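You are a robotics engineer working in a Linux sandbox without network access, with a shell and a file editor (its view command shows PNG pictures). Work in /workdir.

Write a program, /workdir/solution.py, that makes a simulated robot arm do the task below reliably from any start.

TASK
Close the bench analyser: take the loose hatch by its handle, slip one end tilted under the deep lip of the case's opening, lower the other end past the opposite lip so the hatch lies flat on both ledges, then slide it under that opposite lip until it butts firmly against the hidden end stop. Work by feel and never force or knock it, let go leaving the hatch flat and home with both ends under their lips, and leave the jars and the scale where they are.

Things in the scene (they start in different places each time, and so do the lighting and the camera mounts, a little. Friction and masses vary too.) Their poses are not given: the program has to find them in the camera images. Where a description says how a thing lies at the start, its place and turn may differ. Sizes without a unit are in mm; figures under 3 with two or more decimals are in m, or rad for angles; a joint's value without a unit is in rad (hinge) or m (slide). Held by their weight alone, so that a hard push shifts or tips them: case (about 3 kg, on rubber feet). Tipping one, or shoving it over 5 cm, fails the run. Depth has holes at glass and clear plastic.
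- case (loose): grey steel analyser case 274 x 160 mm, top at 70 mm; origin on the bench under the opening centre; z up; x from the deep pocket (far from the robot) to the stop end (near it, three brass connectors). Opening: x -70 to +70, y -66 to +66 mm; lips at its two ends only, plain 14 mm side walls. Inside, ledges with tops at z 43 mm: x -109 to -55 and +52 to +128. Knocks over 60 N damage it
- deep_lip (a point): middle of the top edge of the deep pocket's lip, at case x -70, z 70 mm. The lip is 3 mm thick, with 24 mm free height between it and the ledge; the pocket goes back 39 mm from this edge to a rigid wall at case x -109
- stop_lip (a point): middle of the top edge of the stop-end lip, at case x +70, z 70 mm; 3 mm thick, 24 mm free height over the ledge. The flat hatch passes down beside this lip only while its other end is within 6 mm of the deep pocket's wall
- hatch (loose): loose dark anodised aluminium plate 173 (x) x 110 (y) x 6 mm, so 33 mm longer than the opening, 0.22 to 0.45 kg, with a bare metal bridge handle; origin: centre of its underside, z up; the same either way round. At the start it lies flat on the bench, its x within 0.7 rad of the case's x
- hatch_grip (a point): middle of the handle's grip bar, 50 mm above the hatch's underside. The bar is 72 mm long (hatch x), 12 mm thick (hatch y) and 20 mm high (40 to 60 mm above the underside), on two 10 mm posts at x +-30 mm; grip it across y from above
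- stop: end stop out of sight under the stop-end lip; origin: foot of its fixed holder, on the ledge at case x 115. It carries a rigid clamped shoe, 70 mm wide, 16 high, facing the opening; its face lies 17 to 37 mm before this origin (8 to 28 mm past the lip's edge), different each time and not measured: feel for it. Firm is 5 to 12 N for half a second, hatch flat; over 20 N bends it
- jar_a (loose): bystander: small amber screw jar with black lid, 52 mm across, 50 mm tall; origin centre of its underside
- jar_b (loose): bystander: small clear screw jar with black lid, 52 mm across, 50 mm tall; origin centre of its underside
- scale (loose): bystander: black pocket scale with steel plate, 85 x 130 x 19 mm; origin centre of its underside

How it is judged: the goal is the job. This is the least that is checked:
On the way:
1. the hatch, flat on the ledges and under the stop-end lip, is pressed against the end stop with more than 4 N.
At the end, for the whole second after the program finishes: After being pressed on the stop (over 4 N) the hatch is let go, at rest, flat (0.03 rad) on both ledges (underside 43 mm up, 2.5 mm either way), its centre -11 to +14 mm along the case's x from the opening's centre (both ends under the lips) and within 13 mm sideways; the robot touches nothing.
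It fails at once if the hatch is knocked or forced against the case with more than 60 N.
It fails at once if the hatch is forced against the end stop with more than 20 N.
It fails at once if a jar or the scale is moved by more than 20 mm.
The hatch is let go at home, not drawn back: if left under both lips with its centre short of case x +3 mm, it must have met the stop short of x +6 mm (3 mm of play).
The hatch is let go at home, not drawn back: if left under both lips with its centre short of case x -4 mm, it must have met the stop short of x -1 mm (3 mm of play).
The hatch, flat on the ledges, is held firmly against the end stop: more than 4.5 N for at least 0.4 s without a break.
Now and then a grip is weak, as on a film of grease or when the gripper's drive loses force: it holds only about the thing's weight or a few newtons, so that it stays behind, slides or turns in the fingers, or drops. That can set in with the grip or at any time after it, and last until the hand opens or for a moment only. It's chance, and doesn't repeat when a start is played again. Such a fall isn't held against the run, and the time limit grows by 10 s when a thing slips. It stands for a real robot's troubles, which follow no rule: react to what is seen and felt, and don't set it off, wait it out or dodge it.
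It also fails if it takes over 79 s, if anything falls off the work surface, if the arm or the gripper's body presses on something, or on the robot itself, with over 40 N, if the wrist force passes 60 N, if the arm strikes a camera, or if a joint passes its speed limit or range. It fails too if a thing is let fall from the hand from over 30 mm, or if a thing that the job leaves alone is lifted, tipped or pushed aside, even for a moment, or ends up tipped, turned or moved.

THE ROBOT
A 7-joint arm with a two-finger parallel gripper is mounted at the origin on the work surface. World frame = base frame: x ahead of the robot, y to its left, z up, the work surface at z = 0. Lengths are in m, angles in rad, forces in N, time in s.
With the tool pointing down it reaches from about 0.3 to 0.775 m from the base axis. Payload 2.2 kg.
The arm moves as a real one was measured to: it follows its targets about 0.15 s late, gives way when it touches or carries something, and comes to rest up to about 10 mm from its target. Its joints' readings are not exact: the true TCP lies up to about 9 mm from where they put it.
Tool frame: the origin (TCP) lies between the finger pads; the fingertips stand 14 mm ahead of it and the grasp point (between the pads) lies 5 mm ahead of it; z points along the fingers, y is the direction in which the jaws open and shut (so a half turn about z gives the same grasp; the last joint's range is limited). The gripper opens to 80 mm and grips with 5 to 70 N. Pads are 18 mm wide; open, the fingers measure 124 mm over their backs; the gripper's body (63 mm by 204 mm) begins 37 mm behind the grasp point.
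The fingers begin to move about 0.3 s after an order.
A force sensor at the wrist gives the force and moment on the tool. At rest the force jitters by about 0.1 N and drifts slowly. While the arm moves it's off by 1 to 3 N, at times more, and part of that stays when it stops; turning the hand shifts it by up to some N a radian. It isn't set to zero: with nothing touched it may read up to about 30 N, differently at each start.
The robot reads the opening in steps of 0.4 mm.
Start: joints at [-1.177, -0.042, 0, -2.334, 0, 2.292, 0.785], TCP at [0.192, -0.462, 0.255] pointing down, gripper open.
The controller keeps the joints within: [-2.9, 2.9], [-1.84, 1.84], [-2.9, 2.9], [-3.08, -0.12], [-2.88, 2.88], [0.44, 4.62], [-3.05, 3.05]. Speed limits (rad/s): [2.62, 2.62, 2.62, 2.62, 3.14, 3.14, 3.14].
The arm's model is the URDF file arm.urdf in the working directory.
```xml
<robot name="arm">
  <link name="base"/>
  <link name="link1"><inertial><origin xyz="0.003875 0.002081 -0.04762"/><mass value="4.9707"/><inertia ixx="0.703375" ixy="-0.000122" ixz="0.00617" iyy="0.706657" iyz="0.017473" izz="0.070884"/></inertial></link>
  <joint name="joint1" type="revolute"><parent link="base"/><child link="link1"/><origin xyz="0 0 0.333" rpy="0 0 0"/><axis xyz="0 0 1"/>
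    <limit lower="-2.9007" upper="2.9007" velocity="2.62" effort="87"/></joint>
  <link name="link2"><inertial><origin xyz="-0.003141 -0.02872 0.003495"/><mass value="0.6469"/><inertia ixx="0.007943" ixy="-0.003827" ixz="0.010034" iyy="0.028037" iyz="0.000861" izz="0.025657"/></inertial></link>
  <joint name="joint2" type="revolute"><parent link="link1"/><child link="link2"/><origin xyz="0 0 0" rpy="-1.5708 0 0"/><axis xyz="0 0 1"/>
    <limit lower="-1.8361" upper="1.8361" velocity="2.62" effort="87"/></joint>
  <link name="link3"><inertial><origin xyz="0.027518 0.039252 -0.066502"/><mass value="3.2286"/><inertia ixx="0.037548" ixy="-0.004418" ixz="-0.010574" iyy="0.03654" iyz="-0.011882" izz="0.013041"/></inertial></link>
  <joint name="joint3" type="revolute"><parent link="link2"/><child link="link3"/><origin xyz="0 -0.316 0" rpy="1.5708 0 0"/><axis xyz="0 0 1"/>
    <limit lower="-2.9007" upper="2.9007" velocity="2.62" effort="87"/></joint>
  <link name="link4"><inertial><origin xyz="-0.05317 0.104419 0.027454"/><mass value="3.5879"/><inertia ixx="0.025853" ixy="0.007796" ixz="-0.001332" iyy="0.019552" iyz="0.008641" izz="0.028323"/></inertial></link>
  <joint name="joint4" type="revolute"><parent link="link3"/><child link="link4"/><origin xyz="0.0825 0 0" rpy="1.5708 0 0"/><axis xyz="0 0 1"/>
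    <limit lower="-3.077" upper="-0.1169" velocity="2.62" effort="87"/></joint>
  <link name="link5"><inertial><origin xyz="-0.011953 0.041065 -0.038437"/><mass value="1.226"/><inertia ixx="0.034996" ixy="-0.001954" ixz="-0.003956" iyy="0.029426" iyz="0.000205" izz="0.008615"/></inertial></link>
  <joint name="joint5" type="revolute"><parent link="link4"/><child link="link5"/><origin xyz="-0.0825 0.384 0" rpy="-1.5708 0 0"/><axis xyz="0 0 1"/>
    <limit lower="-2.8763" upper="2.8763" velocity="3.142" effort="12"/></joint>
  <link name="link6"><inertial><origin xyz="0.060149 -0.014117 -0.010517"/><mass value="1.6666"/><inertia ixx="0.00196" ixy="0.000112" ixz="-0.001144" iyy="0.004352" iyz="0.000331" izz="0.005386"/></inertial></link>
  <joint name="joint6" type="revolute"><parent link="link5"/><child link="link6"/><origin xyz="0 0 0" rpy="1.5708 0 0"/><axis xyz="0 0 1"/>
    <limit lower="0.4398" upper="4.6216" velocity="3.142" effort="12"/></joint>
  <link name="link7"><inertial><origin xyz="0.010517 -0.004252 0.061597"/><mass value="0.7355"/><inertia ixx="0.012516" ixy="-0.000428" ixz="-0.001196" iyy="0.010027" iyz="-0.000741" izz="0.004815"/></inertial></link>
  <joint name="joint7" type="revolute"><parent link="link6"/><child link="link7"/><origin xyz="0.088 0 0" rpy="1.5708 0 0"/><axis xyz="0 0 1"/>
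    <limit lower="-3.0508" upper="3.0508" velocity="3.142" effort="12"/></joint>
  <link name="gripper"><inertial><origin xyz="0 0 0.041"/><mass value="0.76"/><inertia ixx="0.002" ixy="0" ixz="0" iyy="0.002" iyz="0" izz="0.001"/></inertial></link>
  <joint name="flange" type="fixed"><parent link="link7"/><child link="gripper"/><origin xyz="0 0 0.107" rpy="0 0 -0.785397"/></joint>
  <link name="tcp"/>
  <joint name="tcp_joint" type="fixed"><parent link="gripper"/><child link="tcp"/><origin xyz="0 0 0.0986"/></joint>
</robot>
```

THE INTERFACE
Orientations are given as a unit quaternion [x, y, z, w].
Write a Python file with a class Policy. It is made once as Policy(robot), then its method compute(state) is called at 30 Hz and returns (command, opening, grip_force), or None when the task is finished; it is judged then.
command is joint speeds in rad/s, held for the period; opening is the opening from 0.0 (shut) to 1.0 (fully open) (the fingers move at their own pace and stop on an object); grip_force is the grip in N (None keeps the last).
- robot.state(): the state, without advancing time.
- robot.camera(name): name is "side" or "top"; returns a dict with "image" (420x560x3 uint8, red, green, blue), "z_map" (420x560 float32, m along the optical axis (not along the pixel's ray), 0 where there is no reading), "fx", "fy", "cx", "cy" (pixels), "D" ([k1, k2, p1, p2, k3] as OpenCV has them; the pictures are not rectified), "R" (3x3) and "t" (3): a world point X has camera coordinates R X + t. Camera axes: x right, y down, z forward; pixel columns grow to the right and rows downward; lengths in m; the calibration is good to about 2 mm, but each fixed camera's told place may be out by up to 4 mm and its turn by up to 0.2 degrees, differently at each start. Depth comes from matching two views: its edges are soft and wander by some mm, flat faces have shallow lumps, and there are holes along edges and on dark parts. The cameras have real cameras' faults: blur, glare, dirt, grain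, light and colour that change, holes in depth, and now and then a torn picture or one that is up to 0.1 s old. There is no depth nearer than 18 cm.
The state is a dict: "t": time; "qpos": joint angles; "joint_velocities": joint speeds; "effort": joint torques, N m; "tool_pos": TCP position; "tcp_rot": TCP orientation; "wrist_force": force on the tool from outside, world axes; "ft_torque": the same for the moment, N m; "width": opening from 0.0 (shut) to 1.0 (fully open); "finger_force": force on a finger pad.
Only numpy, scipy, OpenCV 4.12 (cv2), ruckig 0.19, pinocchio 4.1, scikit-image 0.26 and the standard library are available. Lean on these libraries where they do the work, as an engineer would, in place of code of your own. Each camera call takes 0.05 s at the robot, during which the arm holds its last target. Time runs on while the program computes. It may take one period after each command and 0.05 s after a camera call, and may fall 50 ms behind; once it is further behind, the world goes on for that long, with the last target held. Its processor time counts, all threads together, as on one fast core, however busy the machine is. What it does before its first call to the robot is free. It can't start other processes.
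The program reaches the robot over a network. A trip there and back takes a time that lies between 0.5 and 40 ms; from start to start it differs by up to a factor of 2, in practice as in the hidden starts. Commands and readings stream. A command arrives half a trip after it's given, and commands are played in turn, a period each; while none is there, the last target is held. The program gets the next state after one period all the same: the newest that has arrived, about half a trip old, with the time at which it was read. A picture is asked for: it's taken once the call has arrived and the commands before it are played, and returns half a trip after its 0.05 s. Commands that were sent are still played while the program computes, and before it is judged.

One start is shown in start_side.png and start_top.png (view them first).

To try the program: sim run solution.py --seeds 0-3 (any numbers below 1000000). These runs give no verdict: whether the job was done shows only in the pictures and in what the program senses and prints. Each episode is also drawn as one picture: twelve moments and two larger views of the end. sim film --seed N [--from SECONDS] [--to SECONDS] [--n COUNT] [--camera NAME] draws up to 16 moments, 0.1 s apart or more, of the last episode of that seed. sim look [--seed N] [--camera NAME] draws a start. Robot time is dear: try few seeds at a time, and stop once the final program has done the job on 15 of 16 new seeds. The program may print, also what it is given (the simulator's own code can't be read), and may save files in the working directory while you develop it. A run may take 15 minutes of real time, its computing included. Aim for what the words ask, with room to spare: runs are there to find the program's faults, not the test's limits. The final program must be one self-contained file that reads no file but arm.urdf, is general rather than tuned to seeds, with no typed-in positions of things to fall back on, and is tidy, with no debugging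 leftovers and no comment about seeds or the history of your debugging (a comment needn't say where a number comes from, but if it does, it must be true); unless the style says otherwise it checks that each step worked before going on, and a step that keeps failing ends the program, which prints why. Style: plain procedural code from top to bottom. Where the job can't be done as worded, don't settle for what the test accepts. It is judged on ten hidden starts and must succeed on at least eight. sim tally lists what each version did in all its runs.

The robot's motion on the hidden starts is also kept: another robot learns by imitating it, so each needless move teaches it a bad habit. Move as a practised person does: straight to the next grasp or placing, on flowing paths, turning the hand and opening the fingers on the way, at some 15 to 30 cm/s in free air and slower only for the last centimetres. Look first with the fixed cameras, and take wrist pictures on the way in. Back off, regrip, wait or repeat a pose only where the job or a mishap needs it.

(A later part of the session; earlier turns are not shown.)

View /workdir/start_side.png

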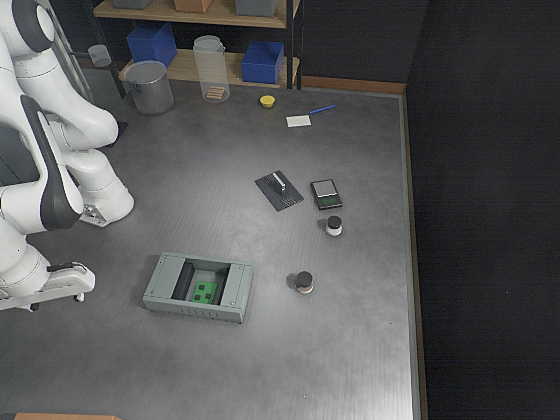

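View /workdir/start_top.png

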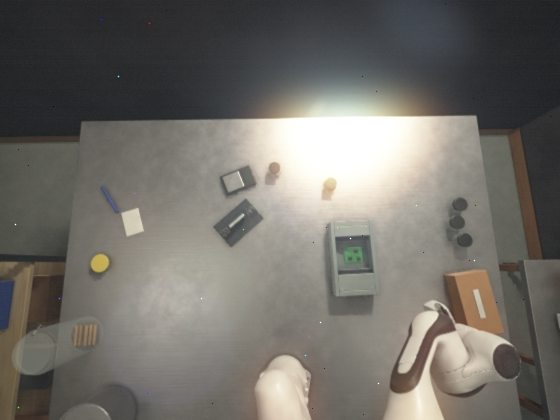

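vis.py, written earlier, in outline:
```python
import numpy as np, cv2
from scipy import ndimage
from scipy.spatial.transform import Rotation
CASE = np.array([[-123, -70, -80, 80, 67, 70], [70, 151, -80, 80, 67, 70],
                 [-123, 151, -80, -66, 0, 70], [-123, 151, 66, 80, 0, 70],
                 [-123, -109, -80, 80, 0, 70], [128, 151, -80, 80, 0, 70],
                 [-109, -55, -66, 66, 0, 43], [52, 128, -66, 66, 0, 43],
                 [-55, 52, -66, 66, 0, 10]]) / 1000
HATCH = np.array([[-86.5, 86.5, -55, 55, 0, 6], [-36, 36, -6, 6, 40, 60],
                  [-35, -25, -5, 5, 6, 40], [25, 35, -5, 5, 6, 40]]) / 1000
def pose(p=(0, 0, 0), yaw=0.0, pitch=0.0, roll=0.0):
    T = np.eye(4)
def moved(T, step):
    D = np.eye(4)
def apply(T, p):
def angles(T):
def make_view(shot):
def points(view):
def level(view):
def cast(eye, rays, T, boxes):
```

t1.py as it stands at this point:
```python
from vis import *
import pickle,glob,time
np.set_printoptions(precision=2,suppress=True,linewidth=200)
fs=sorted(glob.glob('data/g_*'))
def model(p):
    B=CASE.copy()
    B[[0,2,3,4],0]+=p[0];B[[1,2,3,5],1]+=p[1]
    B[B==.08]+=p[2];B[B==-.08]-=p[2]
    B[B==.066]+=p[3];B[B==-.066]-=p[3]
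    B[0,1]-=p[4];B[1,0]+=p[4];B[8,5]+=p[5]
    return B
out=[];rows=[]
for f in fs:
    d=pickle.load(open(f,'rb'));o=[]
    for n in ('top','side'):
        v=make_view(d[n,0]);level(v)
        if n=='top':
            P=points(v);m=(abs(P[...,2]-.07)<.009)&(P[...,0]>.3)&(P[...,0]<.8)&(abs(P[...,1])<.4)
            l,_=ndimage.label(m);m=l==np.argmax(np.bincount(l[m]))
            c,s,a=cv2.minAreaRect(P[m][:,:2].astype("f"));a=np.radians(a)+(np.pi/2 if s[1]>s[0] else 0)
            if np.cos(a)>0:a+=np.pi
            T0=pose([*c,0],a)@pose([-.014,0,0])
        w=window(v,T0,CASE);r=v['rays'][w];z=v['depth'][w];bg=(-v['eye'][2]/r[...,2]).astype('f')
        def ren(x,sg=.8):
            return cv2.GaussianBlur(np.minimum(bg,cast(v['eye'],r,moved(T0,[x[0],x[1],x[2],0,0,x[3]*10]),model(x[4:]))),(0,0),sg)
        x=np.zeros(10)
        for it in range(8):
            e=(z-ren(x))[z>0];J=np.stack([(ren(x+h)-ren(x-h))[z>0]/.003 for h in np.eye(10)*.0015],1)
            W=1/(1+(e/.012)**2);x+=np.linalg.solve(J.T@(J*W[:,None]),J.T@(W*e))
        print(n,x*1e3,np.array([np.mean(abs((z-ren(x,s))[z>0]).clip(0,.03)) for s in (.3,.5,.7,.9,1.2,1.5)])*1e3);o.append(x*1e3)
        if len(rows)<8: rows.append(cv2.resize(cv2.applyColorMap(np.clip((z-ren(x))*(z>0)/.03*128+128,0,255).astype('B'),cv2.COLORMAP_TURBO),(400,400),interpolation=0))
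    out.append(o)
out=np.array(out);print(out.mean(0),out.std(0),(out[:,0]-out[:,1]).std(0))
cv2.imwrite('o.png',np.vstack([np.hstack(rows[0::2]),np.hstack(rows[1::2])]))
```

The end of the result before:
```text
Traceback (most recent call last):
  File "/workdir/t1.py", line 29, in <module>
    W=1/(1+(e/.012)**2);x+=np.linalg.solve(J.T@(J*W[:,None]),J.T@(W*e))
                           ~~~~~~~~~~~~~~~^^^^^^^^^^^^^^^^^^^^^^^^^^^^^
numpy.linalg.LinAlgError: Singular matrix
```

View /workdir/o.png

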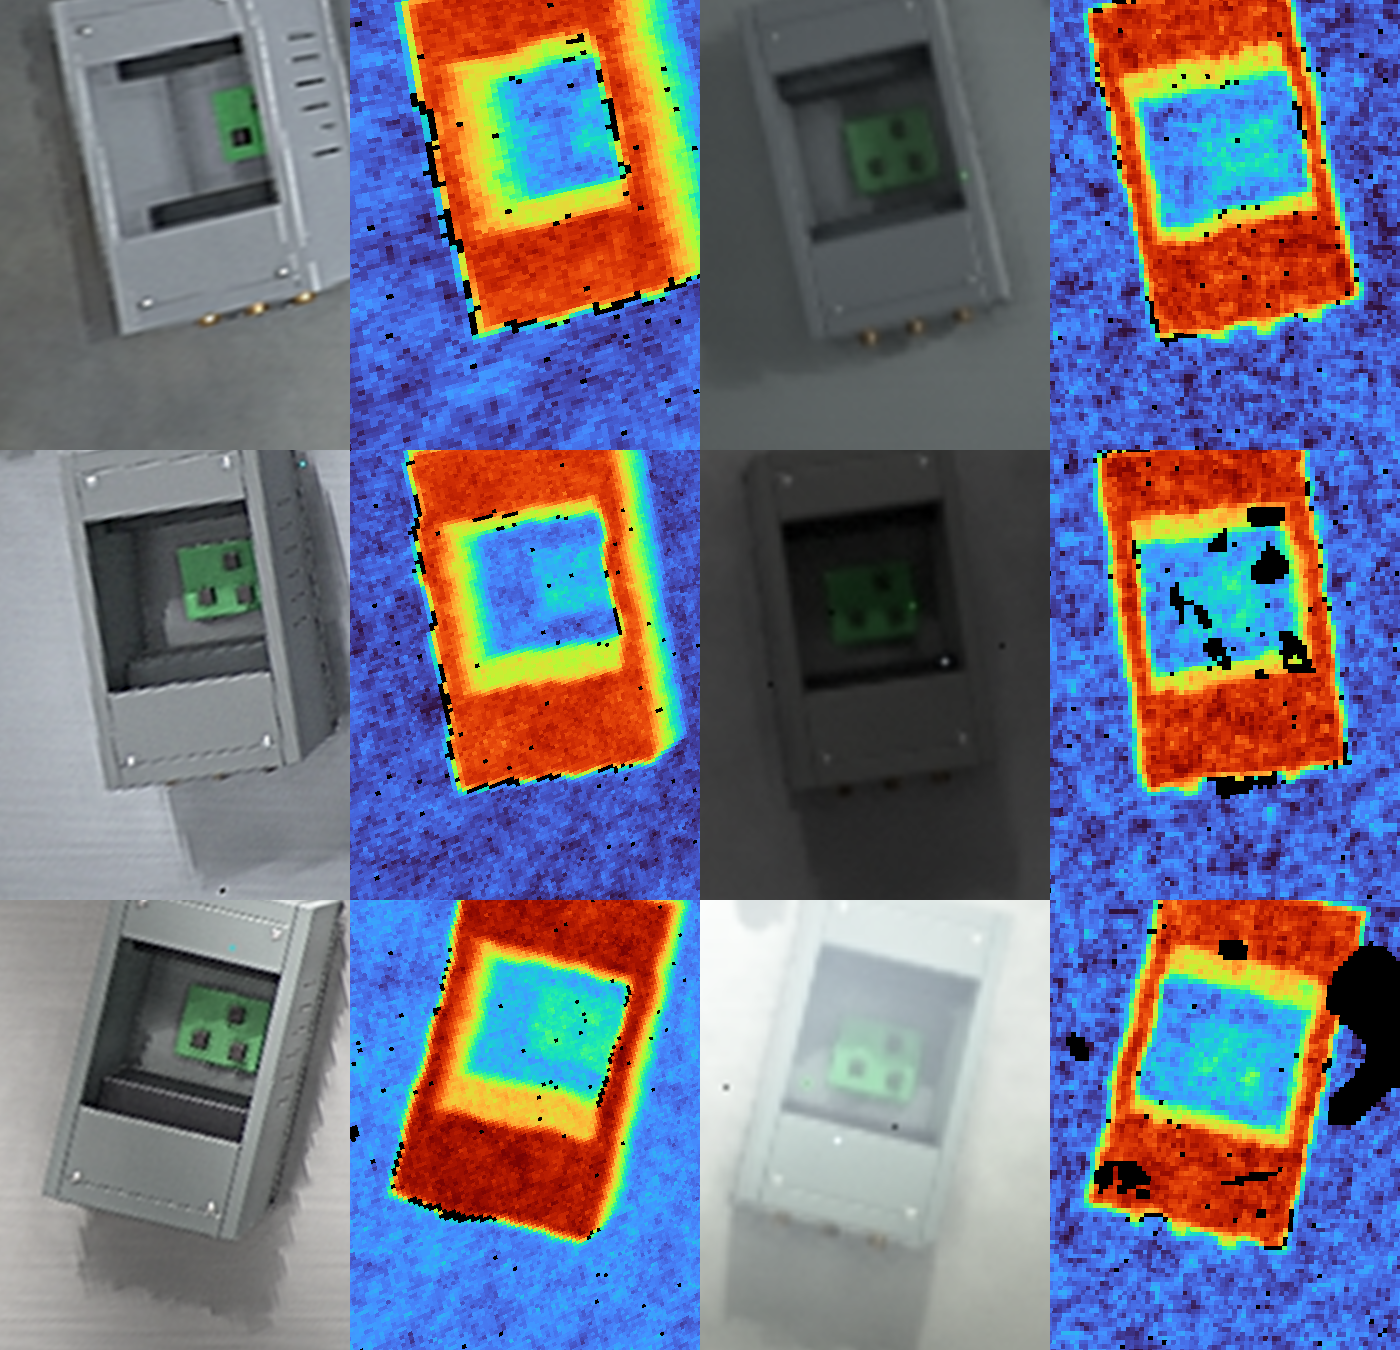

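```bash
cd /workdir; sed -i 's/l,_=ndimage.label(m);m=l==/l,_=ndimage.label(ndimage.binary_dilation(m,iterations=1));l=l*m;m=l==/; s/np.linalg.solve(J.T@(J\*W\[:,None\]),/np.linalg.solve(J.T@(J*W[:,None])+5*np.eye(10),/; s/        w=window/        print(T0[:3,3],angles(T0),s) if f==fs[0] else 0\n        w=window/' t1.py; python3 t1.py
```

```text
[ 0.57 -0.16  0.  ] [2.91 0.   0.  ] (0.15789082646369934, 0.2726246416568756)
top [ 2.64  0.77  0.51 -0.03 -3.21 -2.    0.07  0.3  -0.43 -1.18] [5.05 4.52 4.15 4.1  4.35 4.83]
[ 0.57 -0.16  0.  ] [2.91 0.   0.  ] (0.15789082646369934, 0.2726246416568756)
side [ 4.87  5.01 -0.39 -0.93 -4.99 -4.34 -0.22  0.27 -0.34 -0.46] [3.42 3.16 2.99 2.94 3.05 3.3 ]
top [ 5.58  0.05  0.31 -0.16 -3.77 -5.03 -0.06  0.61 -0.49 -1.34] [4.75 4.33 4.13 4.15 4.43 4.9 ]
side [ 1.01  5.06 -1.92  0.17 -3.48 -4.49 -0.27 -0.15 -0.13 -0.5 ] [5.09 4.66 4.37 4.35 4.59 5.09]
top [ 5.73  0.78 -0.03 -0.07 -4.72 -4.75 -0.41  0.24 -0.09 -0.34] [4.73 4.36 4.16 4.17 4.42 4.87]
side [ 6.98 -1.74 -0.13  1.14 -5.57 -4.08 -0.35  0.61  0.17  0.7 ] [3.21 2.97 2.82 2.8  2.92 3.16]
top [ 5.39  1.37 -0.25  0.05 -5.52 -4.96 -0.53  0.11 -1.78 -2.18] [4.99 4.55 4.39 4.44 4.73 5.27]
side [ 5.22 -0.53 -0.56 -0.33 -8.66 -7.48 -1.39 -0.42  0.02 -2.05] [5.01 4.6  4.31 4.28 4.53 5.06]
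top [ 6.42 -0.72 -0.33 -0.59 -6.17 -5.59 -0.18 -0.21  0.73 -1.01] [5.   4.47 4.24 4.32 4.73 5.35]
side [ 4.65 -0.33 -0.21 -0.85 -6.52 -6.34 -0.77 -0.04  0.42  0.53] [3.5  3.23 3.05 3.03 3.16 3.43]
top [ 7.65 -0.47 -0.04 -0.2  -5.1  -5.41 -0.38 -0.17 -0.98 -0.35] [4.67 4.2  3.96 3.96 4.18 4.62]
side [ 8.19  3.41 -0.82  1.45 -3.47 -2.86 -0.61 -0.22  1.26 -1.28] [5.   4.71 4.54 4.53 4.66 5.  ]
top [ 5.14 -1.56  0.28 -0.08 -7.88 -3.12 -0.16 -0.23  0.03 -1.8 ] [4.92 4.48 4.24 4.21 4.41 4.83]
side [ 3.94  0.72  0.81  1.12 -5.47 -3.84 -0.52  0.72  0.45 -1.05] [3.67 3.42 3.25 3.22 3.32 3.58]
top [ 4.76  0.2  -0.07  0.04 -5.12 -3.63 -0.6   0.19  0.01 -1.96] [4.61 4.21 3.99 4.   4.25 4.73]
side [ 3.49 -2.56 -0.   -1.22 -6.38 -4.04 -0.73  0.14 -1.86 -0.71] [4.87 4.56 4.37 4.34 4.48 4.81]
top [ 5.88 -0.1  -0.27 -0.68 -4.56 -4.78  0.03  0.54 -0.4  -0.44] [4.8  4.32 4.03 4.01 4.26 4.76]
side [ 6.6   0.97  0.08 -0.39 -5.51 -5.49 -0.7   0.81 -0.14 -1.69] [3.85 3.52 3.31 3.27 3.42 3.75]
top [ 4.82 -1.79  0.63  0.89 -4.14 -4.49 -1.07  0.56 -1.24 -1.4 ] [5.05 4.61 4.38 4.39 4.66 5.15]
side [13.64 -2.37 -0.54  0.65 -6.13 -5.68  0.38  0.92  0.28 -0.77] [5.01 4.6  4.34 4.35 4.6  5.07]
top [ 4.47  0.82 -0.44 -0.62 -4.36 -4.6  -0.21  0.61  0.58 -1.47] [4.85 4.37 4.09 4.1  4.4  4.9 ]
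side [ 4.08 -3.52 -0.33 -0.46 -5.46 -4.96 -0.01  0.52  0.84 -0.32] [3.26 3.03 2.87 2.84 2.96 3.21]
top [ 5.35  0.51 -0.75 -0.08 -6.11 -4.56 -0.88  0.1  -0.53  0.39] [4.83 4.37 4.09 4.1  4.39 4.88]
side [ 1.15  4.15 -0.47  0.02 -5.25 -5.91 -0.36 -0.2  -0.92  0.37] [3.33 3.12 2.99 2.96 3.04 3.24]
top [ 4.59 -0.72 -0.72 -0.37 -5.71 -4.02  0.07 -0.07  0.12 -0.23] [4.91 4.46 4.25 4.29 4.57 5.02]
side [ 6.83  0.76 -0.96 -0.08 -5.9  -5.32 -0.72 -0.02 -1.27  1.27] [4.92 4.67 4.58 4.6  4.79 5.17]
top [ 5.76 -8.56  0.09 -6.4  -5.27 -5.65 -0.44  0.41  0.08 -0.61] [4.78 4.27 3.99 3.98 4.24 4.74]
side [  6.95 -10.28   0.17  -5.1   -7.81  -6.89  -1.36   0.47  -0.41   0.33] [5.1  4.79 4.58 4.51 4.64 5.02]
top [ 6.22  0.71  0.21  0.49 -5.54 -4.67 -0.08 -0.37 -0.32 -0.43] [5.   4.54 4.3  4.29 4.54 5.05]
side [ 6.24  0.94  0.26  0.46 -5.2  -3.18  1.46 -1.44 -1.23  0.26] [5.11 4.74 4.54 4.53 4.73 5.11]
top [ 6.92  0.41 -0.65 -0.01 -8.55 -5.15  0.76  1.22 -0.3  -0.12] [4.82 4.4  4.19 4.18 4.4  4.84]
side [ 7.3  -1.01  0.22  0.15 -5.93 -5.8  -0.08  0.53 -0.84 -0.71] [3.25 3.06 2.95 2.93 3.01 3.22]
[[ 5.46 -0.52 -0.1  -0.49 -5.36 -4.52 -0.25  0.24 -0.31 -0.9 ]
 [ 5.7  -0.08 -0.3  -0.26 -5.73 -5.04 -0.39  0.16 -0.23 -0.38]] [[1.1  2.24 0.41 1.57 1.34 0.92 0.41 0.4  0.62 0.72]
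 [2.88 3.68 0.6  1.45 1.27 1.26 0.65 0.57 0.8  0.88]] [2.91 2.72 0.73 0.77 1.62 1.27 0.73 0.48 1.06 0.81]
```

```bash
cd /workdir; cat > vis.py <<'E'
import cv2
import numpy as np
import pinocchio as pin
from scipy import ndimage
from scipy.spatial.transform import Rotation

cv2.setNumThreads(1)

# Bodies as boxes (x0, x1, y0, y1, z0, z1), each in its own frame.
CASE = np.array([[-128, -70, -80, 80, 67, 70], [70, 146, -80, 80, 67, 70],
                 [-128, 146, -80, -66, 0, 70], [-128, 146, 66, 80, 0, 70],
                 [-128, -109, -80, 80, 0, 70], [128, 146, -80, 80, 0, 70],
                 [-109, -55, -66, 66, 0, 43], [52, 128, -66, 66, 0, 43],
                 [-55, 52, -66, 66, 0, 9]]) / 1000
HATCH = np.array([[-86.5, 86.5, -55, 55, 0, 6], [-36, 36, -6, 6, 40, 60],
                  [-35, -25, -5, 5, 6, 40], [25, 35, -5, 5, 6, 40]]) / 1000
HAND = np.array([[-36, 36, -108, 108, -140, -28], [-14, 14, -36, 36, -30, 16]]) / 1000
CELL = 0.004        # side of a height-map cell
MAP_HALF = 0.9      # the height map covers x 0 to 0.9 and y -0.9 to 0.9


# ---------------------------------------------------------------- poses

def pose(p=(0, 0, 0), yaw=0.0, pitch=0.0, roll=0.0):
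    T = np.eye(4)
    T[:3, :3] = pin.rpy.rpyToMatrix(roll, pitch, yaw)
    T[:3, 3] = p
    return T


def angles(T):
    """Yaw, pitch and roll of a pose."""
    return pin.rpy.matrixToRpy(T[:3, :3].copy())[::-1]


def apply(T, p):
    return np.asarray(p) @ T[:3, :3].T + T[:3, 3]


def inv(T):
    return np.linalg.inv(T)


def shifted(T, step):
    """T moved by step[:3] and turned about its origin by step[3:], in world axes."""
    S = np.eye(4)
    S[:3, :3] = pin.exp3(np.array(step[3:], float)) @ T[:3, :3]
    S[:3, 3] = T[:3, 3] + step[:3]
    return S


def gap(A, B):
    """The step for which shifted(A, step) is B."""
    return np.r_[B[:3, 3] - A[:3, 3], pin.log3(B[:3, :3] @ A[:3, :3].T)]


# ---------------------------------------------------------------- seeing

def make_view(shot):
    """A camera as its eye point and one world ray per pixel, levelled on the bench."""
    rows, cols = shot["z_map"].shape
    v, u = np.mgrid[:rows, :cols].astype(np.float32)
    K = np.array([[shot["fx"], 0, shot["cx"]], [0, shot["fy"], shot["cy"]], [0, 0, 1]])
    flat = cv2.initInverseRectificationMap(K, np.asarray(shot["D"], float), np.eye(3), np.eye(3),
                                           (cols, rows), cv2.CV_32FC1)
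    local = np.dstack([*flat, np.ones_like(u)])
    R, eye = shot["R"], -shot["R"].T @ shot["t"]
    depth = shot["z_map"][::3, ::3]
    P = eye + (local[::3, ::3] * depth[..., None])[depth > 0] @ R
    P = P[in_reach(P)]
    A, plane = np.c_[P[:, :2], np.ones(len(P))], np.zeros(3)
    for band in (0.015, 0.009, 0.009):
        on = abs(A @ plane - P[:, 2]) < band
        plane = np.linalg.lstsq(A[on], P[on, 2], rcond=None)[0]
    R = R @ pin.exp3(np.array([plane[1], -plane[0], 0.0]))
    eye = eye - [0, 0, plane @ [eye[0], eye[1], 1]]
    return {"K": K, "R": R, "eye": eye, "rays": local @ R.astype(np.float32), "depth": shot["z_map"]}


def in_reach(P):
    radius = np.hypot(P[..., 0], P[..., 1])
    return (P[..., 0] > 0.15) & (radius > 0.25) & (radius < 0.88)


def height_map(views):
    """The highest point seen over each cell of the bench, the arm left out."""
    n = round(MAP_HALF / CELL)
    top = np.full((n, 2 * n), -1, np.float32)
    for view in views:
        seen = view["depth"] > 0
        P = view["eye"].astype(np.float32) + view["rays"] * view["depth"][..., None]
        arm = cv2.dilate((seen & (P[..., 2] > 0.19)).astype(np.uint8), np.ones((7, 7), np.uint8))
        P = P[seen & (arm == 0) & in_reach(P) & (P[..., 2] > -0.03)]
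        cell = ((P[:, :2] + [0, MAP_HALF]) / CELL).astype(int)
        np.maximum.at(top, (cell[:, 0], cell[:, 1]), P[:, 2])
    distance, nearest = ndimage.distance_transform_edt(top == -1, return_indices=True)
    return np.where(distance < 3, top[tuple(nearest)], 0).astype(np.float32)


def patch_mean(heights, yaw, x, y, length, width):
    """For each cell, the mean height over a rectangle at (x, y) in a frame turned by yaw."""
    n = int((np.hypot(abs(x) + length / 2, abs(y) + width / 2)) / CELL) + 1
    a, b = np.mgrid[-n:n + 1, -n:n + 1] * CELL
    c, s = np.cos(yaw), np.sin(yaw)
    kernel = (abs(c * a + s * b - x) <= length / 2) & (abs(c * b - s * a - y) <= width / 2)
    return cv2.filter2D(heights, -1, (kernel / kernel.sum()).astype(np.float32))


def cell_centre(i, j):
    return np.array([(i + 0.5) * CELL, (j + 0.5) * CELL - MAP_HALF])


def cast(eye, rays, T, boxes):
    """Depth at which each ray meets the boxes placed at T; inf where it misses."""
    origin = (eye - T[:3, 3]) @ T[:3, :3]
    slope = 1 / (T[:3, :3].T.astype(np.float32) @ rays.reshape(-1, 3).T + np.float32(1e-9))
    lo = (boxes[:, 0::2] - origin).astype(np.float32)[:, :, None] * slope
    hi = (boxes[:, 1::2] - origin).astype(np.float32)[:, :, None] * slope
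    near, far = np.minimum(lo, hi).max(1), np.maximum(lo, hi).min(1)
    return np.where(near < far, near, np.float32(np.inf)).min(0).reshape(rays.shape[:2])


def crop(view, T, boxes, case, hand):
    """The pixels around a body: rays, depth, the scene behind it and which pixels count."""
    corners = np.array(np.meshgrid(*zip(boxes[:, 0::2].min(0), boxes[:, 1::2].max(0))))
    seen = (apply(T, corners.reshape(3, -1).T) - view["eye"]) @ view["R"].T @ view["K"].T
    uv = seen[:, :2] / seen[:, 2:]
    limit = np.array(view["depth"].shape[::-1])
    u0, v0 = np.clip(uv.min(0) - 5, 0, limit - 2).astype(int)
    u1, v1 = np.clip(uv.max(0) + 6, 2, limit).astype(int)
    eye, rays, depth = view["eye"], view["rays"][v0:v1, u0:u1].copy(), view["depth"][v0:v1, u0:u1]
    behind = (-eye[2] / rays[..., 2]).astype(np.float32)
    if case is not None:
        behind = np.minimum(behind, cast(eye, rays, case, CASE))
    hidden = (depth > 0) & (eye[2] + rays[..., 2] * depth > T[2, 3] + 0.1)
    if hand is not None:
        hidden |= np.isfinite(cast(eye, rays, hand, HAND))
    hidden = cv2.dilate(hidden.astype(np.uint8), np.ones((5, 5), np.uint8)) > 0
    return eye, rays, depth, behind, (depth > 0) & ~hidden


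def fit(views, T, boxes, spread, case=None, hand=None, rounds=5):
    """Refine a body's pose until its rendered depth matches the measured depth.

    spread is how far each of x, y, z and the three turns may be out (0: known).
    Returns the pose, the share of the body's pixels that match, and their number.
    """
    crops = [crop(view, T, boxes, case, hand) for view in views]
    measured = np.concatenate([depth[use] for _, _, depth, _, use in crops])
    free = np.flatnonzero(spread)
    prior = np.diag((0.015 / np.asarray(spread)[free]) ** 2)
    probe = np.array([0.002, 0.002, 0.002, 0.03, 0.02, 0.02])

    def render(step):
        at = shifted(T, step)
        return np.concatenate([
            cv2.GaussianBlur(np.minimum(behind, cast(eye, rays, at, boxes)), (5, 5), 0.8)[use]
            for eye, rays, _, behind, use in crops])

    step = np.zeros(6)
    for k in range(rounds):
        if k % 2 == 0:
            J = np.stack([(render(step + d) - render(step - d)) / (2 * d.sum())
                          for d in np.diag(probe)[free]], axis=1)
        error = measured - render(step)
        weight = 1 / (1 + (error / (0.03 if k < 2 else 0.012)) ** 2)
        step[free] += np.linalg.solve(J.T @ (J * weight[:, None]) + prior,
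                                      J.T @ (weight * error) - prior @ step[free])
    found = shifted(T, step)
    on_body = np.concatenate([(cast(eye, rays, found, boxes) < behind)[use]
                              for eye, rays, _, behind, use in crops])
    matches = abs(measured - render(step))[on_body] < 0.012
    return found, matches.sum() / max(len(matches), 1), len(matches)


def find_case(views, heights):
    """The case's pose, or None. Moves the cameras' told places so that they agree on it."""
    top = np.where(abs(heights - 0.072) < 0.013, 1, 0).astype(np.float32)
    a, b = np.mgrid[-45:46, -45:46] * CELL
    best = (0.0, None)
    for yaw in np.pi + np.arange(-1.2, 1.21, 0.08):
        x, y = np.cos(yaw) * a + np.sin(yaw) * b, np.cos(yaw) * b - np.sin(yaw) * a
        rim = (abs(x - 0.009) < 0.137) & (abs(y) < 0.08) & ((abs(x) > 0.07) | (abs(y) > 0.066))
        rest = (abs(x - 0.009) < 0.157) & (abs(y) < 0.1) & ~rim
        score = cv2.filter2D(top, -1, (rim / rim.sum() - rest / rest.sum()).astype(np.float32))
        i, j = np.unravel_index(score.argmax(), score.shape)
        if score[i, j] > best[0]:
            best = (score[i, j], pose([*cell_centre(i, j), 0], yaw))
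    if best[0] < 0.35:
        return None
    fits = [fit([view], best[1], CASE, [0.05, 0.05, 0, 0, 0, 0.3]) for view in views]
    if min(match for _, match, _ in fits) < 0.75:
        return None
    case = shifted(fits[0][0], gap(fits[0][0], fits[1][0]) / 2)
    for view, (own, _, _) in zip(views, fits):
        view["eye"] = view["eye"] + case[:3, 3] - own[:3, 3]
    return case


def find_hatch(views, heights, case):
    """The pose of the hatch lying on the bench or on the case, or None."""
    yaws = np.arange(12) * np.pi / 12
    bars = np.array([patch_mean(heights, yaw, 0, 0, 0.064, 0.01) for yaw in yaws])
    around = np.array([np.max([patch_mean(heights, yaw, *patch) for patch in (
        (0, 0.024, 0.064, 0.012), (0, -0.024, 0.064, 0.012),
        (0.054, 0, 0.014, 0.014), (-0.054, 0, 0.014, 0.014))], axis=0) for yaw in yaws])
    ridge = bars - around
    for _ in range(4):
        k, i, j = np.unravel_index(ridge.argmax(), ridge.shape)
        if ridge[k, i, j] < 0.015:
            break
        ridge[:, max(i - 8, 0):i + 9, max(j - 8, 0):j + 9] = 0
        if bars[k, i, j] < 0.07:
            hatch = pose([*cell_centre(i, j), 0], yaws[k])
            hatch, match, count = fit(views, hatch, HATCH, [0.02, 0.02, 0, 0, 0, 0.3], case, rounds=6)
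        else:
            hatch = pose([*cell_centre(i, j), bars[k, i, j] - 0.056], yaws[k])
            for _ in range(2):
                hatch, match, count = fit(views, hatch, HATCH, [0.02, 0.02, 0.02, 0.3, 0.3, 0.3], case)
        print("cand", hatch[:3,3], angles(hatch), match, count, bars[k,i,j], bars[k,i,j]-around[k,i,j])  #DBG
        if match > 0.8 and count > 500:
            return hatch
    return None
E
cat > t2.py <<'E'
from vis import *
import pickle,glob,time
np.set_printoptions(precision=4,suppress=True,linewidth=200)
fs=sorted(glob.glob('data/g_*'));hs=[]
for f in fs:
    d=pickle.load(open(f,'rb'));R=[]
    for k in range(2):
        t=[time.process_time()]
        vs=[make_view(d[n,k]) for n in ('side','top')];t.append(time.process_time())
        H=height_map(vs);t.append(time.process_time())
        c=find_case(vs,H);t.append(time.process_time())
        h=find_hatch(vs,H,c);t.append(time.process_time())
        R.append((c,h))
    a,b=[fit([v],h,HATCH,[.02,.02,0,0,0,.3],c)[0] for v in vs]
    print('   ',c[:2,3],angles(c)[0].round(2),np.diff(t).round(2),gap(R[0][0],c)[[0,1,5]]*1e3,gap(R[0][1],h)[[0,1,5]]*1e3,gap(a,b)[[0,1,5]]*1e3)
    hs.append(cv2.applyColorMap(np.clip(H[::-1,::-1]/.09*255,0,255).astype('B'),cv2.COLORMAP_TURBO))
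cv2.imwrite('o.png',np.vstack([np.hstack(hs[i*4:i*4+4]) for i in range(4)]))
E
OMP_NUM_THREADS=1 OPENBLAS_NUM_THREADS=1 python3 t2.py
```

```text
cand [ 0.5857 -0.0969  0.    ] [-0.0475  0.      0.    ] 0.8895348837209303 688 0.058660008 0.04074349
cand [ 0.5651 -0.093   0.    ] [ 2.8786 -0.      0.    ] 0.9075757575757576 660 0.0645363 0.043154616
    [ 0.5608 -0.1648] 2.9 [0.09 0.02 0.2  0.29] [-0.2021  0.2693 -4.71  ] [ -20.5668    3.9808 2926.028 ] [-0.249  -1.0199 49.8036]
cand [ 0.6164 -0.1181  0.    ] [ 0.358 -0.     0.   ] 0.9769954688044615 2869 0.052611303 0.042124566
cand [ 0.6162 -0.1187  0.    ] [ 0.3642 -0.      0.    ] 0.9659604029176797 2879 0.05402782 0.044890698
    [0.5582 0.2217] -2.92 [0.09 0.02 0.2  0.29] [-0.2129 -0.0097 -4.3254] [-0.1704 -0.5736  6.1766] [   3.7556    0.1308 -105.3042]
cand [ 0.542  -0.3636  0.    ] [ 2.7693 -0.      0.    ] 0.9703264094955489 1348 0.06231302 0.04610284
cand [ 0.5384 -0.2197  0.    ] [ 2.9065 -0.      0.    ] 0.9096459096459096 819 0.057081956 0.04252743
    [ 0.5353 -0.2911] 2.93 [0.08 0.02 0.2  0.29] [-0.5506  0.1211 -0.2456] [ -3.564  143.8641 137.1872] [ -8.6163  -2.6506 -29.1291]
cand [ 0.4091 -0.1209  0.    ] [ 0.7853 -0.      0.    ] 0.9842032967032966 2912 0.058770612 0.04696375
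cand [ 0.4105 -0.1198  0.    ] [ 0.8358 -0.      0.    ] 0.9867549668874173 2869 0.05834177 0.04772014
    [0.5221 0.2747] -3.1 [0.09 0.02 0.2  0.29] [-0.1257  0.2673  2.2065] [ 1.4505  1.0927 50.5827] [ 1.3352 -0.8613 47.948 ]
cand [ 0.5872 -0.1393  0.    ] [-0.0007  0.      0.    ] 0.9090909090909091 660 0.059968963 0.047761012
cand [ 0.5483 -0.2748  0.    ] [ 0.0486 -0.      0.    ] 0.967121090617482 1247 0.064109094 0.046821546
    [ 0.5726 -0.2092] 3.08 [0.08 0.02 0.2  0.28] [-0.1769  0.2749 -0.3113] [ -38.8492 -135.4571   49.2983] [  3.337   -1.5018 -28.2963]
cand [ 0.4594 -0.0843  0.    ] [ 2.1988 -0.      0.    ] 0.979136690647482 2780 0.04871149 0.04046262
cand [ 0.4611 -0.0851  0.    ] [ 2.1527 -0.      0.    ] 0.9831359885181199 2787 0.055384338 0.046170983
    [0.4317 0.2642] 3.04 [0.08 0.02 0.18 0.26] [ 1.1279 -0.4205  0.156 ] [  1.7256  -0.7987 -46.0709] [ -0.7887  -0.0071 -19.4484]
cand [ 0.5368 -0.2268  0.    ] [ 2.7922 -0.      0.    ] 0.9416180150125104 1199 0.06560382 0.04527547
cand [ 0.531  -0.2271  0.    ] [ 2.769 -0.     0.   ] 0.9406021155410903 1229 0.06467247 0.045198433
    [ 0.5399 -0.1571] 2.93 [0.08 0.02 0.19 0.27] [ 0.2363 -0.4941  1.9304] [ -5.7852  -0.3368 -23.2477] [ 8.5583 -5.1808 83.075 ]
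cand [ 0.5016 -0.0739  0.    ] [ 1.2422 -0.      0.    ] 0.9720101781170484 2751 0.054298356 0.04375966
cand [0.5231 0.2916 0.    ] [ 0.0178 -0.      0.    ] 0.9019607843137255 357 0.06634455 0.046948593
cand [0.4626 0.1557 0.    ] [ 0.1648 -0.      0.    ] 0.8602150537634409 1023 0.062586926 0.04118702
    [0.4902 0.2219] 3.01 [0.08 0.02 0.18 0.29] [-0.3697  0.1352  0.5949] [  -39.038    229.6188 -1077.4211] [ -5.0728  -6.7308 -55.1478]
cand [ 0.5418 -0.1447  0.    ] [ 0.2352 -0.      0.    ] 0.8936170212765957 658 0.058677394 0.04262632
cand [ 0.5557 -0.1442  0.    ] [ 0.2167 -0.      0.    ] 0.8663522012578616 636 0.05752177 0.042658884
    [ 0.5514 -0.2181] -3.0 [0.08 0.02 0.18 0.26] [-0.2636  0.3254  0.9273] [ 13.8339   0.478  -18.5118] [  9.9877  -1.355  -43.8129]
cand [ 0.5949 -0.2423  0.    ] [ 1.5368 -0.      0.    ] 0.9794328451230913 3209 0.05555888 0.044263992
cand [ 0.5957 -0.2411  0.    ] [ 1.5259 -0.      0.    ] 0.9834633385335413 3205 0.0571754 0.04269247
    [0.544  0.2478] -3.0 [0.08 0.02 0.18 0.26] [ 0.0632 -0.131   4.2086] [  0.7822   1.2474 -10.9619] [ -2.0739   0.4252 -41.6072]
cand [ 0.5629 -0.1673  0.    ] [ 2.8122 -0.      0.    ] 0.9239842726081258 763 0.057580564 0.045028128
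cand [0.5113 0.134  0.    ] [ 1.9348 -0.      0.    ] 0.9730551933941765 2301 0.050109286 0.04241854
    [ 0.562  -0.2434] 2.97 [0.08 0.02 0.18 0.26] [-0.8003 -0.2259 -2.4274] [ -51.5584  301.265  -877.4044] [ 3.5479 -3.2741 52.1025]
cand [ 0.5673 -0.2071  0.    ] [ 2.7729 -0.      0.    ] 0.895483870967742 775 0.06650538 0.046971366
cand [ 0.5726 -0.3545  0.    ] [ 2.713 -0.     0.   ] 0.958541815582559 1399 0.067444965 0.04585917
    [ 0.5669 -0.2812] 2.91 [0.08 0.02 0.18 0.26] [-0.546  -0.2051  4.7651] [   5.31   -147.4305  -59.9014] [ 7.239  -1.6471 90.2317]
cand [ 0.5902 -0.1383  0.    ] [ 2.1235 -0.      0.    ] 0.9816036098576884 2881 0.056125898 0.04671096
cand [ 0.5894 -0.1385  0.    ] [ 2.1498 -0.      0.    ] 0.9878514404720583 2881 0.0562177 0.04550646
    [0.5304 0.2493] 2.98 [0.08 0.02 0.18 0.25] [ 0.1576 -0.1204 -4.6946] [-0.7955 -0.2165 26.2455] [-2.0605  1.8492 32.4895]
cand [ 0.5884 -0.0567  0.    ] [-0.0136  0.      0.    ] 0.9811463046757164 2652 0.0558537 0.043136958
cand [ 0.5879 -0.058   0.    ] [ 0.0097 -0.      0.    ] 0.9621864470235867 2671 0.052153356 0.042010155
    [0.4982 0.3397] 3.02 [0.08 0.02 0.17 0.25] [-0.4878 -0.3951 -0.6469] [-0.4238 -1.2091 23.2175] [-0.5561  4.2606 -0.174 ]
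cand [ 0.4154 -0.2768  0.    ] [ 2.254 -0.     0.   ] 0.9841075794621027 3272 0.057365846 0.046742618
cand [ 0.4152 -0.2766  0.    ] [ 2.2656 -0.      0.    ] 0.9889874579382074 3269 0.0566635 0.046734083
    [0.6144 0.1685] -2.97 [0.08 0.02 0.18 0.27] [-0.21   -0.2533  0.1999] [-0.2027  0.1391 11.5711] [-0.6967  1.1808 35.8073]
cand [ 0.5541 -0.1645  0.    ] [ 2.8393 -0.      0.    ] 0.9211229946524064 748 0.06587481 0.044402175
cand [ 0.5413 -0.1597  0.    ] [ 2.809 -0.     0.   ] 0.9206762028608583 769 0.061380994 0.04354079
    [ 0.5395 -0.2368] 2.91 [0.08 0.02 0.19 0.26] [-0.4186 -0.3703 -0.1987] [-12.8548   4.7055 -30.2941] [-8.5917  7.7571 40.0359]
```

```bash
cd /workdir; python3 - <<'E'
s=open('vis.py').read()
a=s.index('def patch_mean');b=s.index('def cast')
s=s[:a]+'''def cell_centres(heights):
    return (np.moveaxis(np.indices(heights.shape), 0, -1) + 0.5) * CELL - [0, MAP_HALF]


def heights_at(heights, centres, yaw, offsets):
    """Heights at the offsets from each centre, the offsets turned by yaw."""
    xy = centres[:, None] + np.asarray(offsets) @ pose(yaw=yaw)[:2, :2].T
    cell = np.clip(((xy + [0, MAP_HALF]) / CELL).astype(int), 0, np.array(heights.shape) - 1)
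    return heights[cell[..., 0], cell[..., 1]]


def project(view, P):
    seen = (P - view["eye"]) @ view["R"].T @ view["K"].T
    return seen[:, :2] / seen[:, 2:]


'''+s[b:]
s=s.replace('''    seen = (apply(T, corners.reshape(3, -1).T) - view["eye"]) @ view["R"].T @ view["K"].T
    uv = seen[:, :2] / seen[:, 2:]
''','''    uv = project(view, apply(T, corners.reshape(3, -1).T))
''')
s=s.replace('''    return {"K": K, "R": R, "eye": eye, "rays": local @ R.astype(np.float32), "depth": shot["z_map"]}''',
'''    grey = cv2.GaussianBlur(cv2.cvtColor(shot["image"], cv2.COLOR_RGB2GRAY).astype(np.float32), (5, 5), 0.7)
    return {"K": K, "R": R, "eye": eye, "rays": local @ R.astype(np.float32),
            "depth": shot["z_map"], "grey": grey}''')
s=s.replace('''    top = np.where(abs(heights - 0.072) < 0.013, 1, 0).astype(np.float32)
    a, b = np.mgrid[-45:46, -45:46] * CELL
''','''    top = cv2.blur((abs(heights - 0.072) < 0.013).astype(np.float32), (2, 2))[::2, ::2].copy()
    centres = cell_centres(heights)[::2, ::2]
    a, b = np.mgrid[-23:24, -23:24] * 2 * CELL
''').replace("pose([*cell_centre(i, j), 0], yaw))","pose([*centres[i, j], 0], yaw))")
s=s[:s.index('def find_hatch')]+'''def fit_outline(views, hatch):
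    """Refine x, y and yaw of the hatch on the bench by its dark outline. Also returns the contrast."""
    along = np.linspace(-0.9, 0.9, 16)
    edge = np.array([(s * 0.0865, t * 0.055, 0.004) for s in (-1, 1) for t in along]
                    + [(t * 0.0865, s * 0.055, 0.004) for s in (-1, 1) for t in along])
    outward = np.repeat([(-1, 0, 0), (1, 0, 0), (0, -1, 0), (0, 1, 0)], len(along), axis=0) * 0.004
    samples = np.r_[edge - outward, edge + outward]

    def place(v):
        return shifted(hatch, [v[0], v[1], 0, 0, 0, 10 * v[2]])

    def contrast(v):
        P, total = apply(place(v), samples), 0.0
        for view in views:
            grey = ndimage.map_coordinates(view["grey"], project(view, P).T[::-1], order=1)
            inside, outside = np.log(grey + 5).reshape(2, -1)
            total += np.tanh((outside - inside) / 0.6).mean() / len(views)
        return total

    best = optimize.minimize(lambda v: -contrast(v), np.zeros(3), method="Nelder-Mead", options={
        "initial_simplex": np.r_[np.zeros((1, 3)), 0.003 * np.eye(3)], "xatol": 2e-4, "fatol": 1e-3})
    return (place(best.x) if abs(best.x).max() < 0.015 else hatch), -best.fun


def find_hatch(views, heights, case):
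    """The pose of the hatch lying on the bench or on the case, or None."""
    centres = cell_centres(heights)
    local = (centres - case[:2, 3]) @ case[:2, :2]
    on_case = (abs(local[..., 0] - 0.009) < 0.152) & (abs(local[..., 1]) < 0.092)
    centres = centres[heights > np.where(on_case, 0.086, 0.035)]
    if len(centres) == 0:
        return None
    # The handle is a short ridge, with lower ground at both sides and beyond both ends.
    yaws, along = np.arange(12) * np.pi / 12, np.linspace(-0.03, 0.03, 7)
    strips = [[(x, y) for x in along] for y in (0, 0.024, -0.024)]
    strips += [[(x, y / 5) for y in along] for x in (0.054, -0.054)]
    means = np.array([[heights_at(heights, centres, yaw, strip).mean(1) for yaw in yaws] for strip in strips])
    ridge = means[0] - means[1:].max(0)
    for _ in range(4):
        k, i = np.unravel_index(ridge.argmax(), ridge.shape)
        if ridge[k, i] < 0.015:
            break
        ridge[:, np.linalg.norm(centres - centres[i], axis=1) < 0.03] = 0
        if means[0, k, i] < 0.07:
            hatch = pose([*centres[i], 0], yaws[k])
            hatch, match, count = fit(views, hatch, HATCH, [0.02, 0.02, 0, 0, 0, 0.3], case)
            hatch, contrast = fit_outline(views, hatch)
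        else:
            hatch, contrast = pose([*centres[i], means[0, k, i] - 0.056], yaws[k]), 1.0
            for _ in range(2):
                hatch, match, count = fit(views, hatch, HATCH, [0.02, 0.02, 0.02, 0.3, 0.3, 0.3], case)
        print("cand", hatch[:3,3], angles(hatch), match, count, contrast, means[0,k,i])  #DBG
        if match > 0.8 and count > 500 and contrast > 0.08:
            return hatch
    return None
'''
s=s.replace('from scipy import ndimage\nfrom scipy.spatial.transform import Rotation','from scipy import ndimage, optimize')
open('vis.py','w').write(s)
E
sed -i 's/a,b=\[fit(\[v\],h,HATCH,\[.02,.02,0,0,0,.3\],c)\[0\]/a,b=[fit_outline([v],h)[0]/' t2.py
OMP_NUM_THREADS=1 OPENBLAS_NUM_THREADS=1 python3 t2.py
```

```text
cand [0.5015 0.3414 0.    ] [ 0.2538 -0.      0.    ] 0.9754369390647142 2117 0.5083087086677551 0.057448287
cand [0.5015 0.3417 0.    ] [ 0.2542 -0.      0.    ] 0.9679552390640895 1966 0.5069795846939087 0.05752641
    [ 0.5608 -0.1647] 2.9 [0.08 0.02 0.08 0.04] [-0.223   0.2966 -4.6533] [0.0404 0.2574 0.3803] [-0.4594  3.2326  7.518 ]
cand [0.1997 0.7909 0.    ] [ 0.3503 -0.      0.    ] 0.7604327666151468 647 -0.005634876433759928 0.048383456
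cand [ 0.616  -0.1174  0.    ] [ 0.319 -0.     0.   ] 0.9756182514803204 2871 0.6077895760536194 0.05640128
cand [ 0.6156 -0.1179  0.    ] [ 0.3186 -0.      0.    ] 0.9648817802503477 2876 0.6058316230773926 0.05857267
    [0.5585 0.2217] -2.92 [0.08 0.02 0.08 0.04] [-0.2286 -0.0979 -4.177 ] [-0.4676 -0.4594 -0.4397] [ 0.8161  0.996  15.2166]
cand [0.4684 0.3162 0.    ] [ 2.8023 -0.      0.    ] 0.9836773883821411 2083 0.639471173286438 0.05910417
cand [0.4679 0.3167 0.    ] [ 2.8047 -0.      0.    ] 0.9733139252789907 2061 0.6401422619819641 0.05428132
    [ 0.5354 -0.2911] 2.93 [0.08 0.02 0.09 0.05] [-0.5649  0.1249 -0.1132] [-0.5075  0.4476  2.3819] [  1.8283   3.5979 -18.3495]
cand [ 0.4094 -0.1205  0.    ] [ 0.8299 -0.      0.    ] 0.9845467032967034 2912 0.7412372827529907 0.058708396
cand [ 0.4096 -0.1204  0.    ] [ 0.8307 -0.      0.    ] 0.9878006273963054 2869 0.7424887418746948 0.0601221
    [0.5221 0.275 ] -3.09 [0.08 0.02 0.08 0.04] [-0.0064  0.294   3.4983] [0.1827 0.0911 0.8032] [ 0.631   0.0022 -5.0777]
cand [0.4331 0.2974 0.    ] [ 2.1518 -0.      0.    ] 0.9758149316508938 1902 0.7559449672698975 0.059477303
cand [0.4327 0.2981 0.    ] [ 2.1533 -0.      0.    ] 0.9622641509433962 1855 0.7659907341003418 0.057743438
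    [ 0.5727 -0.2092] 3.08 [0.08 0.02 0.08 0.04] [-0.1576  0.2796  0.0103] [-0.389   0.6978  1.4906] [-2.8031  1.1992 -7.5703]
cand [ 0.4599 -0.0843  0.    ] [ 2.1235 -0.      0.    ] 0.9809215262778977 2778 0.6648826003074646 0.053948376
cand [ 0.4601 -0.0843  0.    ] [ 2.1227 -0.      0.    ] 0.9838362068965517 2784 0.6691679954528809 0.05943834
    [0.4318 0.2644] 3.04 [0.08 0.02 0.08 0.04] [ 1.1005 -0.358   2.2703] [ 0.2674  0.0104 -0.8604] [-2.0335  0.819  -2.4124]
cand [0.5098 0.1895 0.    ] [ 2.8827 -0.      0.    ] 0.9622377622377623 2145 0.5882537364959717 0.05622089
cand [0.5104 0.189  0.    ] [ 2.8857 -0.      0.    ] 0.9573970037453183 2136 0.5949949026107788 0.05657006
    [ 0.5399 -0.1571] 2.93 [0.07 0.02 0.08 0.04] [ 0.252  -0.522   2.5345] [ 0.5771 -0.4761  3.0205] [  1.5666   1.5467 -25.4996]
cand [ 0.5015 -0.0746  0.    ] [ 1.2526 -0.      0.    ] 0.9719796215429404 2748 0.6952797770500183 0.057705555
cand [ 0.501  -0.0748  0.    ] [ 1.2544 -0.      0.    ] 0.9813460131675201 2734 0.6898496747016907 0.053116653
    [0.4902 0.2219] 3.01 [0.08 0.02 0.08 0.04] [-0.3121  0.0727 -2.0025] [-0.4307 -0.2252  1.7498] [ 0.1815  3.2045 -1.3407]
cand [ 0.5671 -0.6756  0.    ] [-0.1287  0.      0.    ] 0.7022411953041622 937 0.07328464090824127 0.047105126
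cand [0.6397 0.2426 0.    ] [ 2.9874 -0.      0.    ] 0.9660029140359397 2059 0.7258058786392212 0.059548166
cand [0.6393 0.243  0.    ] [ 2.9889 -0.      0.    ] 0.9761784085149519 1973 0.7222422361373901 0.05495894
    [ 0.5515 -0.2181] -3.0 [0.08 0.02 0.08 0.04] [-0.275   0.3172  0.7755] [-0.4258  0.4225  1.5065] [ 0.3348  2.6394 -8.7795]
cand [ 0.5951 -0.2414  0.    ] [ 1.4947 -0.      0.    ] 0.9806853582554517 3210 0.6668963432312012 0.060386505
cand [ 0.5952 -0.2409  0.    ] [ 1.4933 -0.      0.    ] 0.9822152886115445 3205 0.6703146696090698 0.059380166
    [0.544  0.2478] -3.0 [0.08 0.02 0.08 0.04] [ 0.0364 -0.098  12.0043] [ 0.0332  0.5442 -1.4435] [-3.2835  2.9215 -1.9315]
cand [0.5109 0.1334 0.    ] [ 1.9719 -0.      0.    ] 0.9749009247027741 2271 0.5689089298248291 0.05357302
cand [0.5102 0.1338 0.    ] [ 1.9717 -0.      0.    ] 0.9656521739130435 2300 0.565625786781311 0.055011325
    [ 0.562  -0.2434] 2.97 [0.08 0.02 0.08 0.04] [-0.8003 -0.2259 -2.4274] [-0.7538  0.4186 -0.2101] [-0.8187  2.0724 -6.8061]
cand [0.5016 0.159  0.    ] [ 1.477 -0.     0.   ] 0.9684826654660063 2221 0.5603964924812317 0.054991066
cand [0.5011 0.1589 0.    ] [ 1.4783 -0.      0.    ] 0.9662314272850068 2221 0.5667768716812134 0.057419803
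    [ 0.5669 -0.2812] 2.91 [0.08 0.02 0.08 0.04] [-0.5193 -0.1728  5.0418] [-0.5334 -0.1275  1.3205] [-0.7988  2.9622 -6.4843]
cand [ 0.5893 -0.1368  0.    ] [ 2.1409 -0.      0.    ] 0.9826569545612209 2883 0.7634255886077881 0.059075575
cand [ 0.5892 -0.1366  0.    ] [ 2.1415 -0.      0.    ] 0.9881862404447533 2878 0.7698188424110413 0.05851566
    [0.5304 0.2494] 2.98 [0.08 0.01 0.08 0.04] [ 0.1531 -0.1355 -3.6591] [-0.1356  0.2372  0.6192] [-1.6912 -0.865  -2.2052]
cand [ 0.5869 -0.0564  0.    ] [ 0.0112 -0.      0.    ] 0.9762801204819277 2656 0.7100533246994019 0.056696754
cand [ 0.5863 -0.0568  0.    ] [ 0.0099 -0.      0.    ] 0.9632683658170914 2668 0.7058790922164917 0.0578546
    [0.4982 0.3398] 3.02 [0.08 0.02 0.08 0.04] [-0.4945 -0.2614 -0.9595] [-0.5604 -0.4485 -1.2727] [0.1745 3.1585 3.455 ]
cand [ 0.414  -0.2768  0.    ] [ 2.272 -0.     0.   ] 0.9834963325183375 3272 0.6567637324333191 0.059532635
cand [ 0.4138 -0.2773  0.    ] [ 2.2725 -0.      0.    ] 0.9880733944954129 3270 0.6627570986747742 0.06041226
    [0.6146 0.1685] -2.97 [0.08 0.02 0.08 0.04] [-0.1416 -0.2138 -2.3091] [-0.1928 -0.5328  0.4793] [-1.7822  2.1976  3.3653]
cand [0.5733 0.2474 0.    ] [ 2.2116 -0.      0.    ] 0.9609227871939736 2124 0.5353517532348633 0.053904593
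cand [0.1965 0.7637 0.    ] [ 0.9246 -0.      0.    ] 0.7689873417721519 632 0.032023314386606216 0.051745363
cand [0.5732 0.2472 0.    ] [ 2.2136 -0.      0.    ] 0.9698965192850423 2126 0.534390926361084 0.057984002
    [ 0.5396 -0.2368] 2.91 [0.08 0.02 0.08 0.05] [-0.3329 -0.374  -0.1714] [-0.0362 -0.1781  2.0731] [-1.5652  2.7017  5.3703]
```

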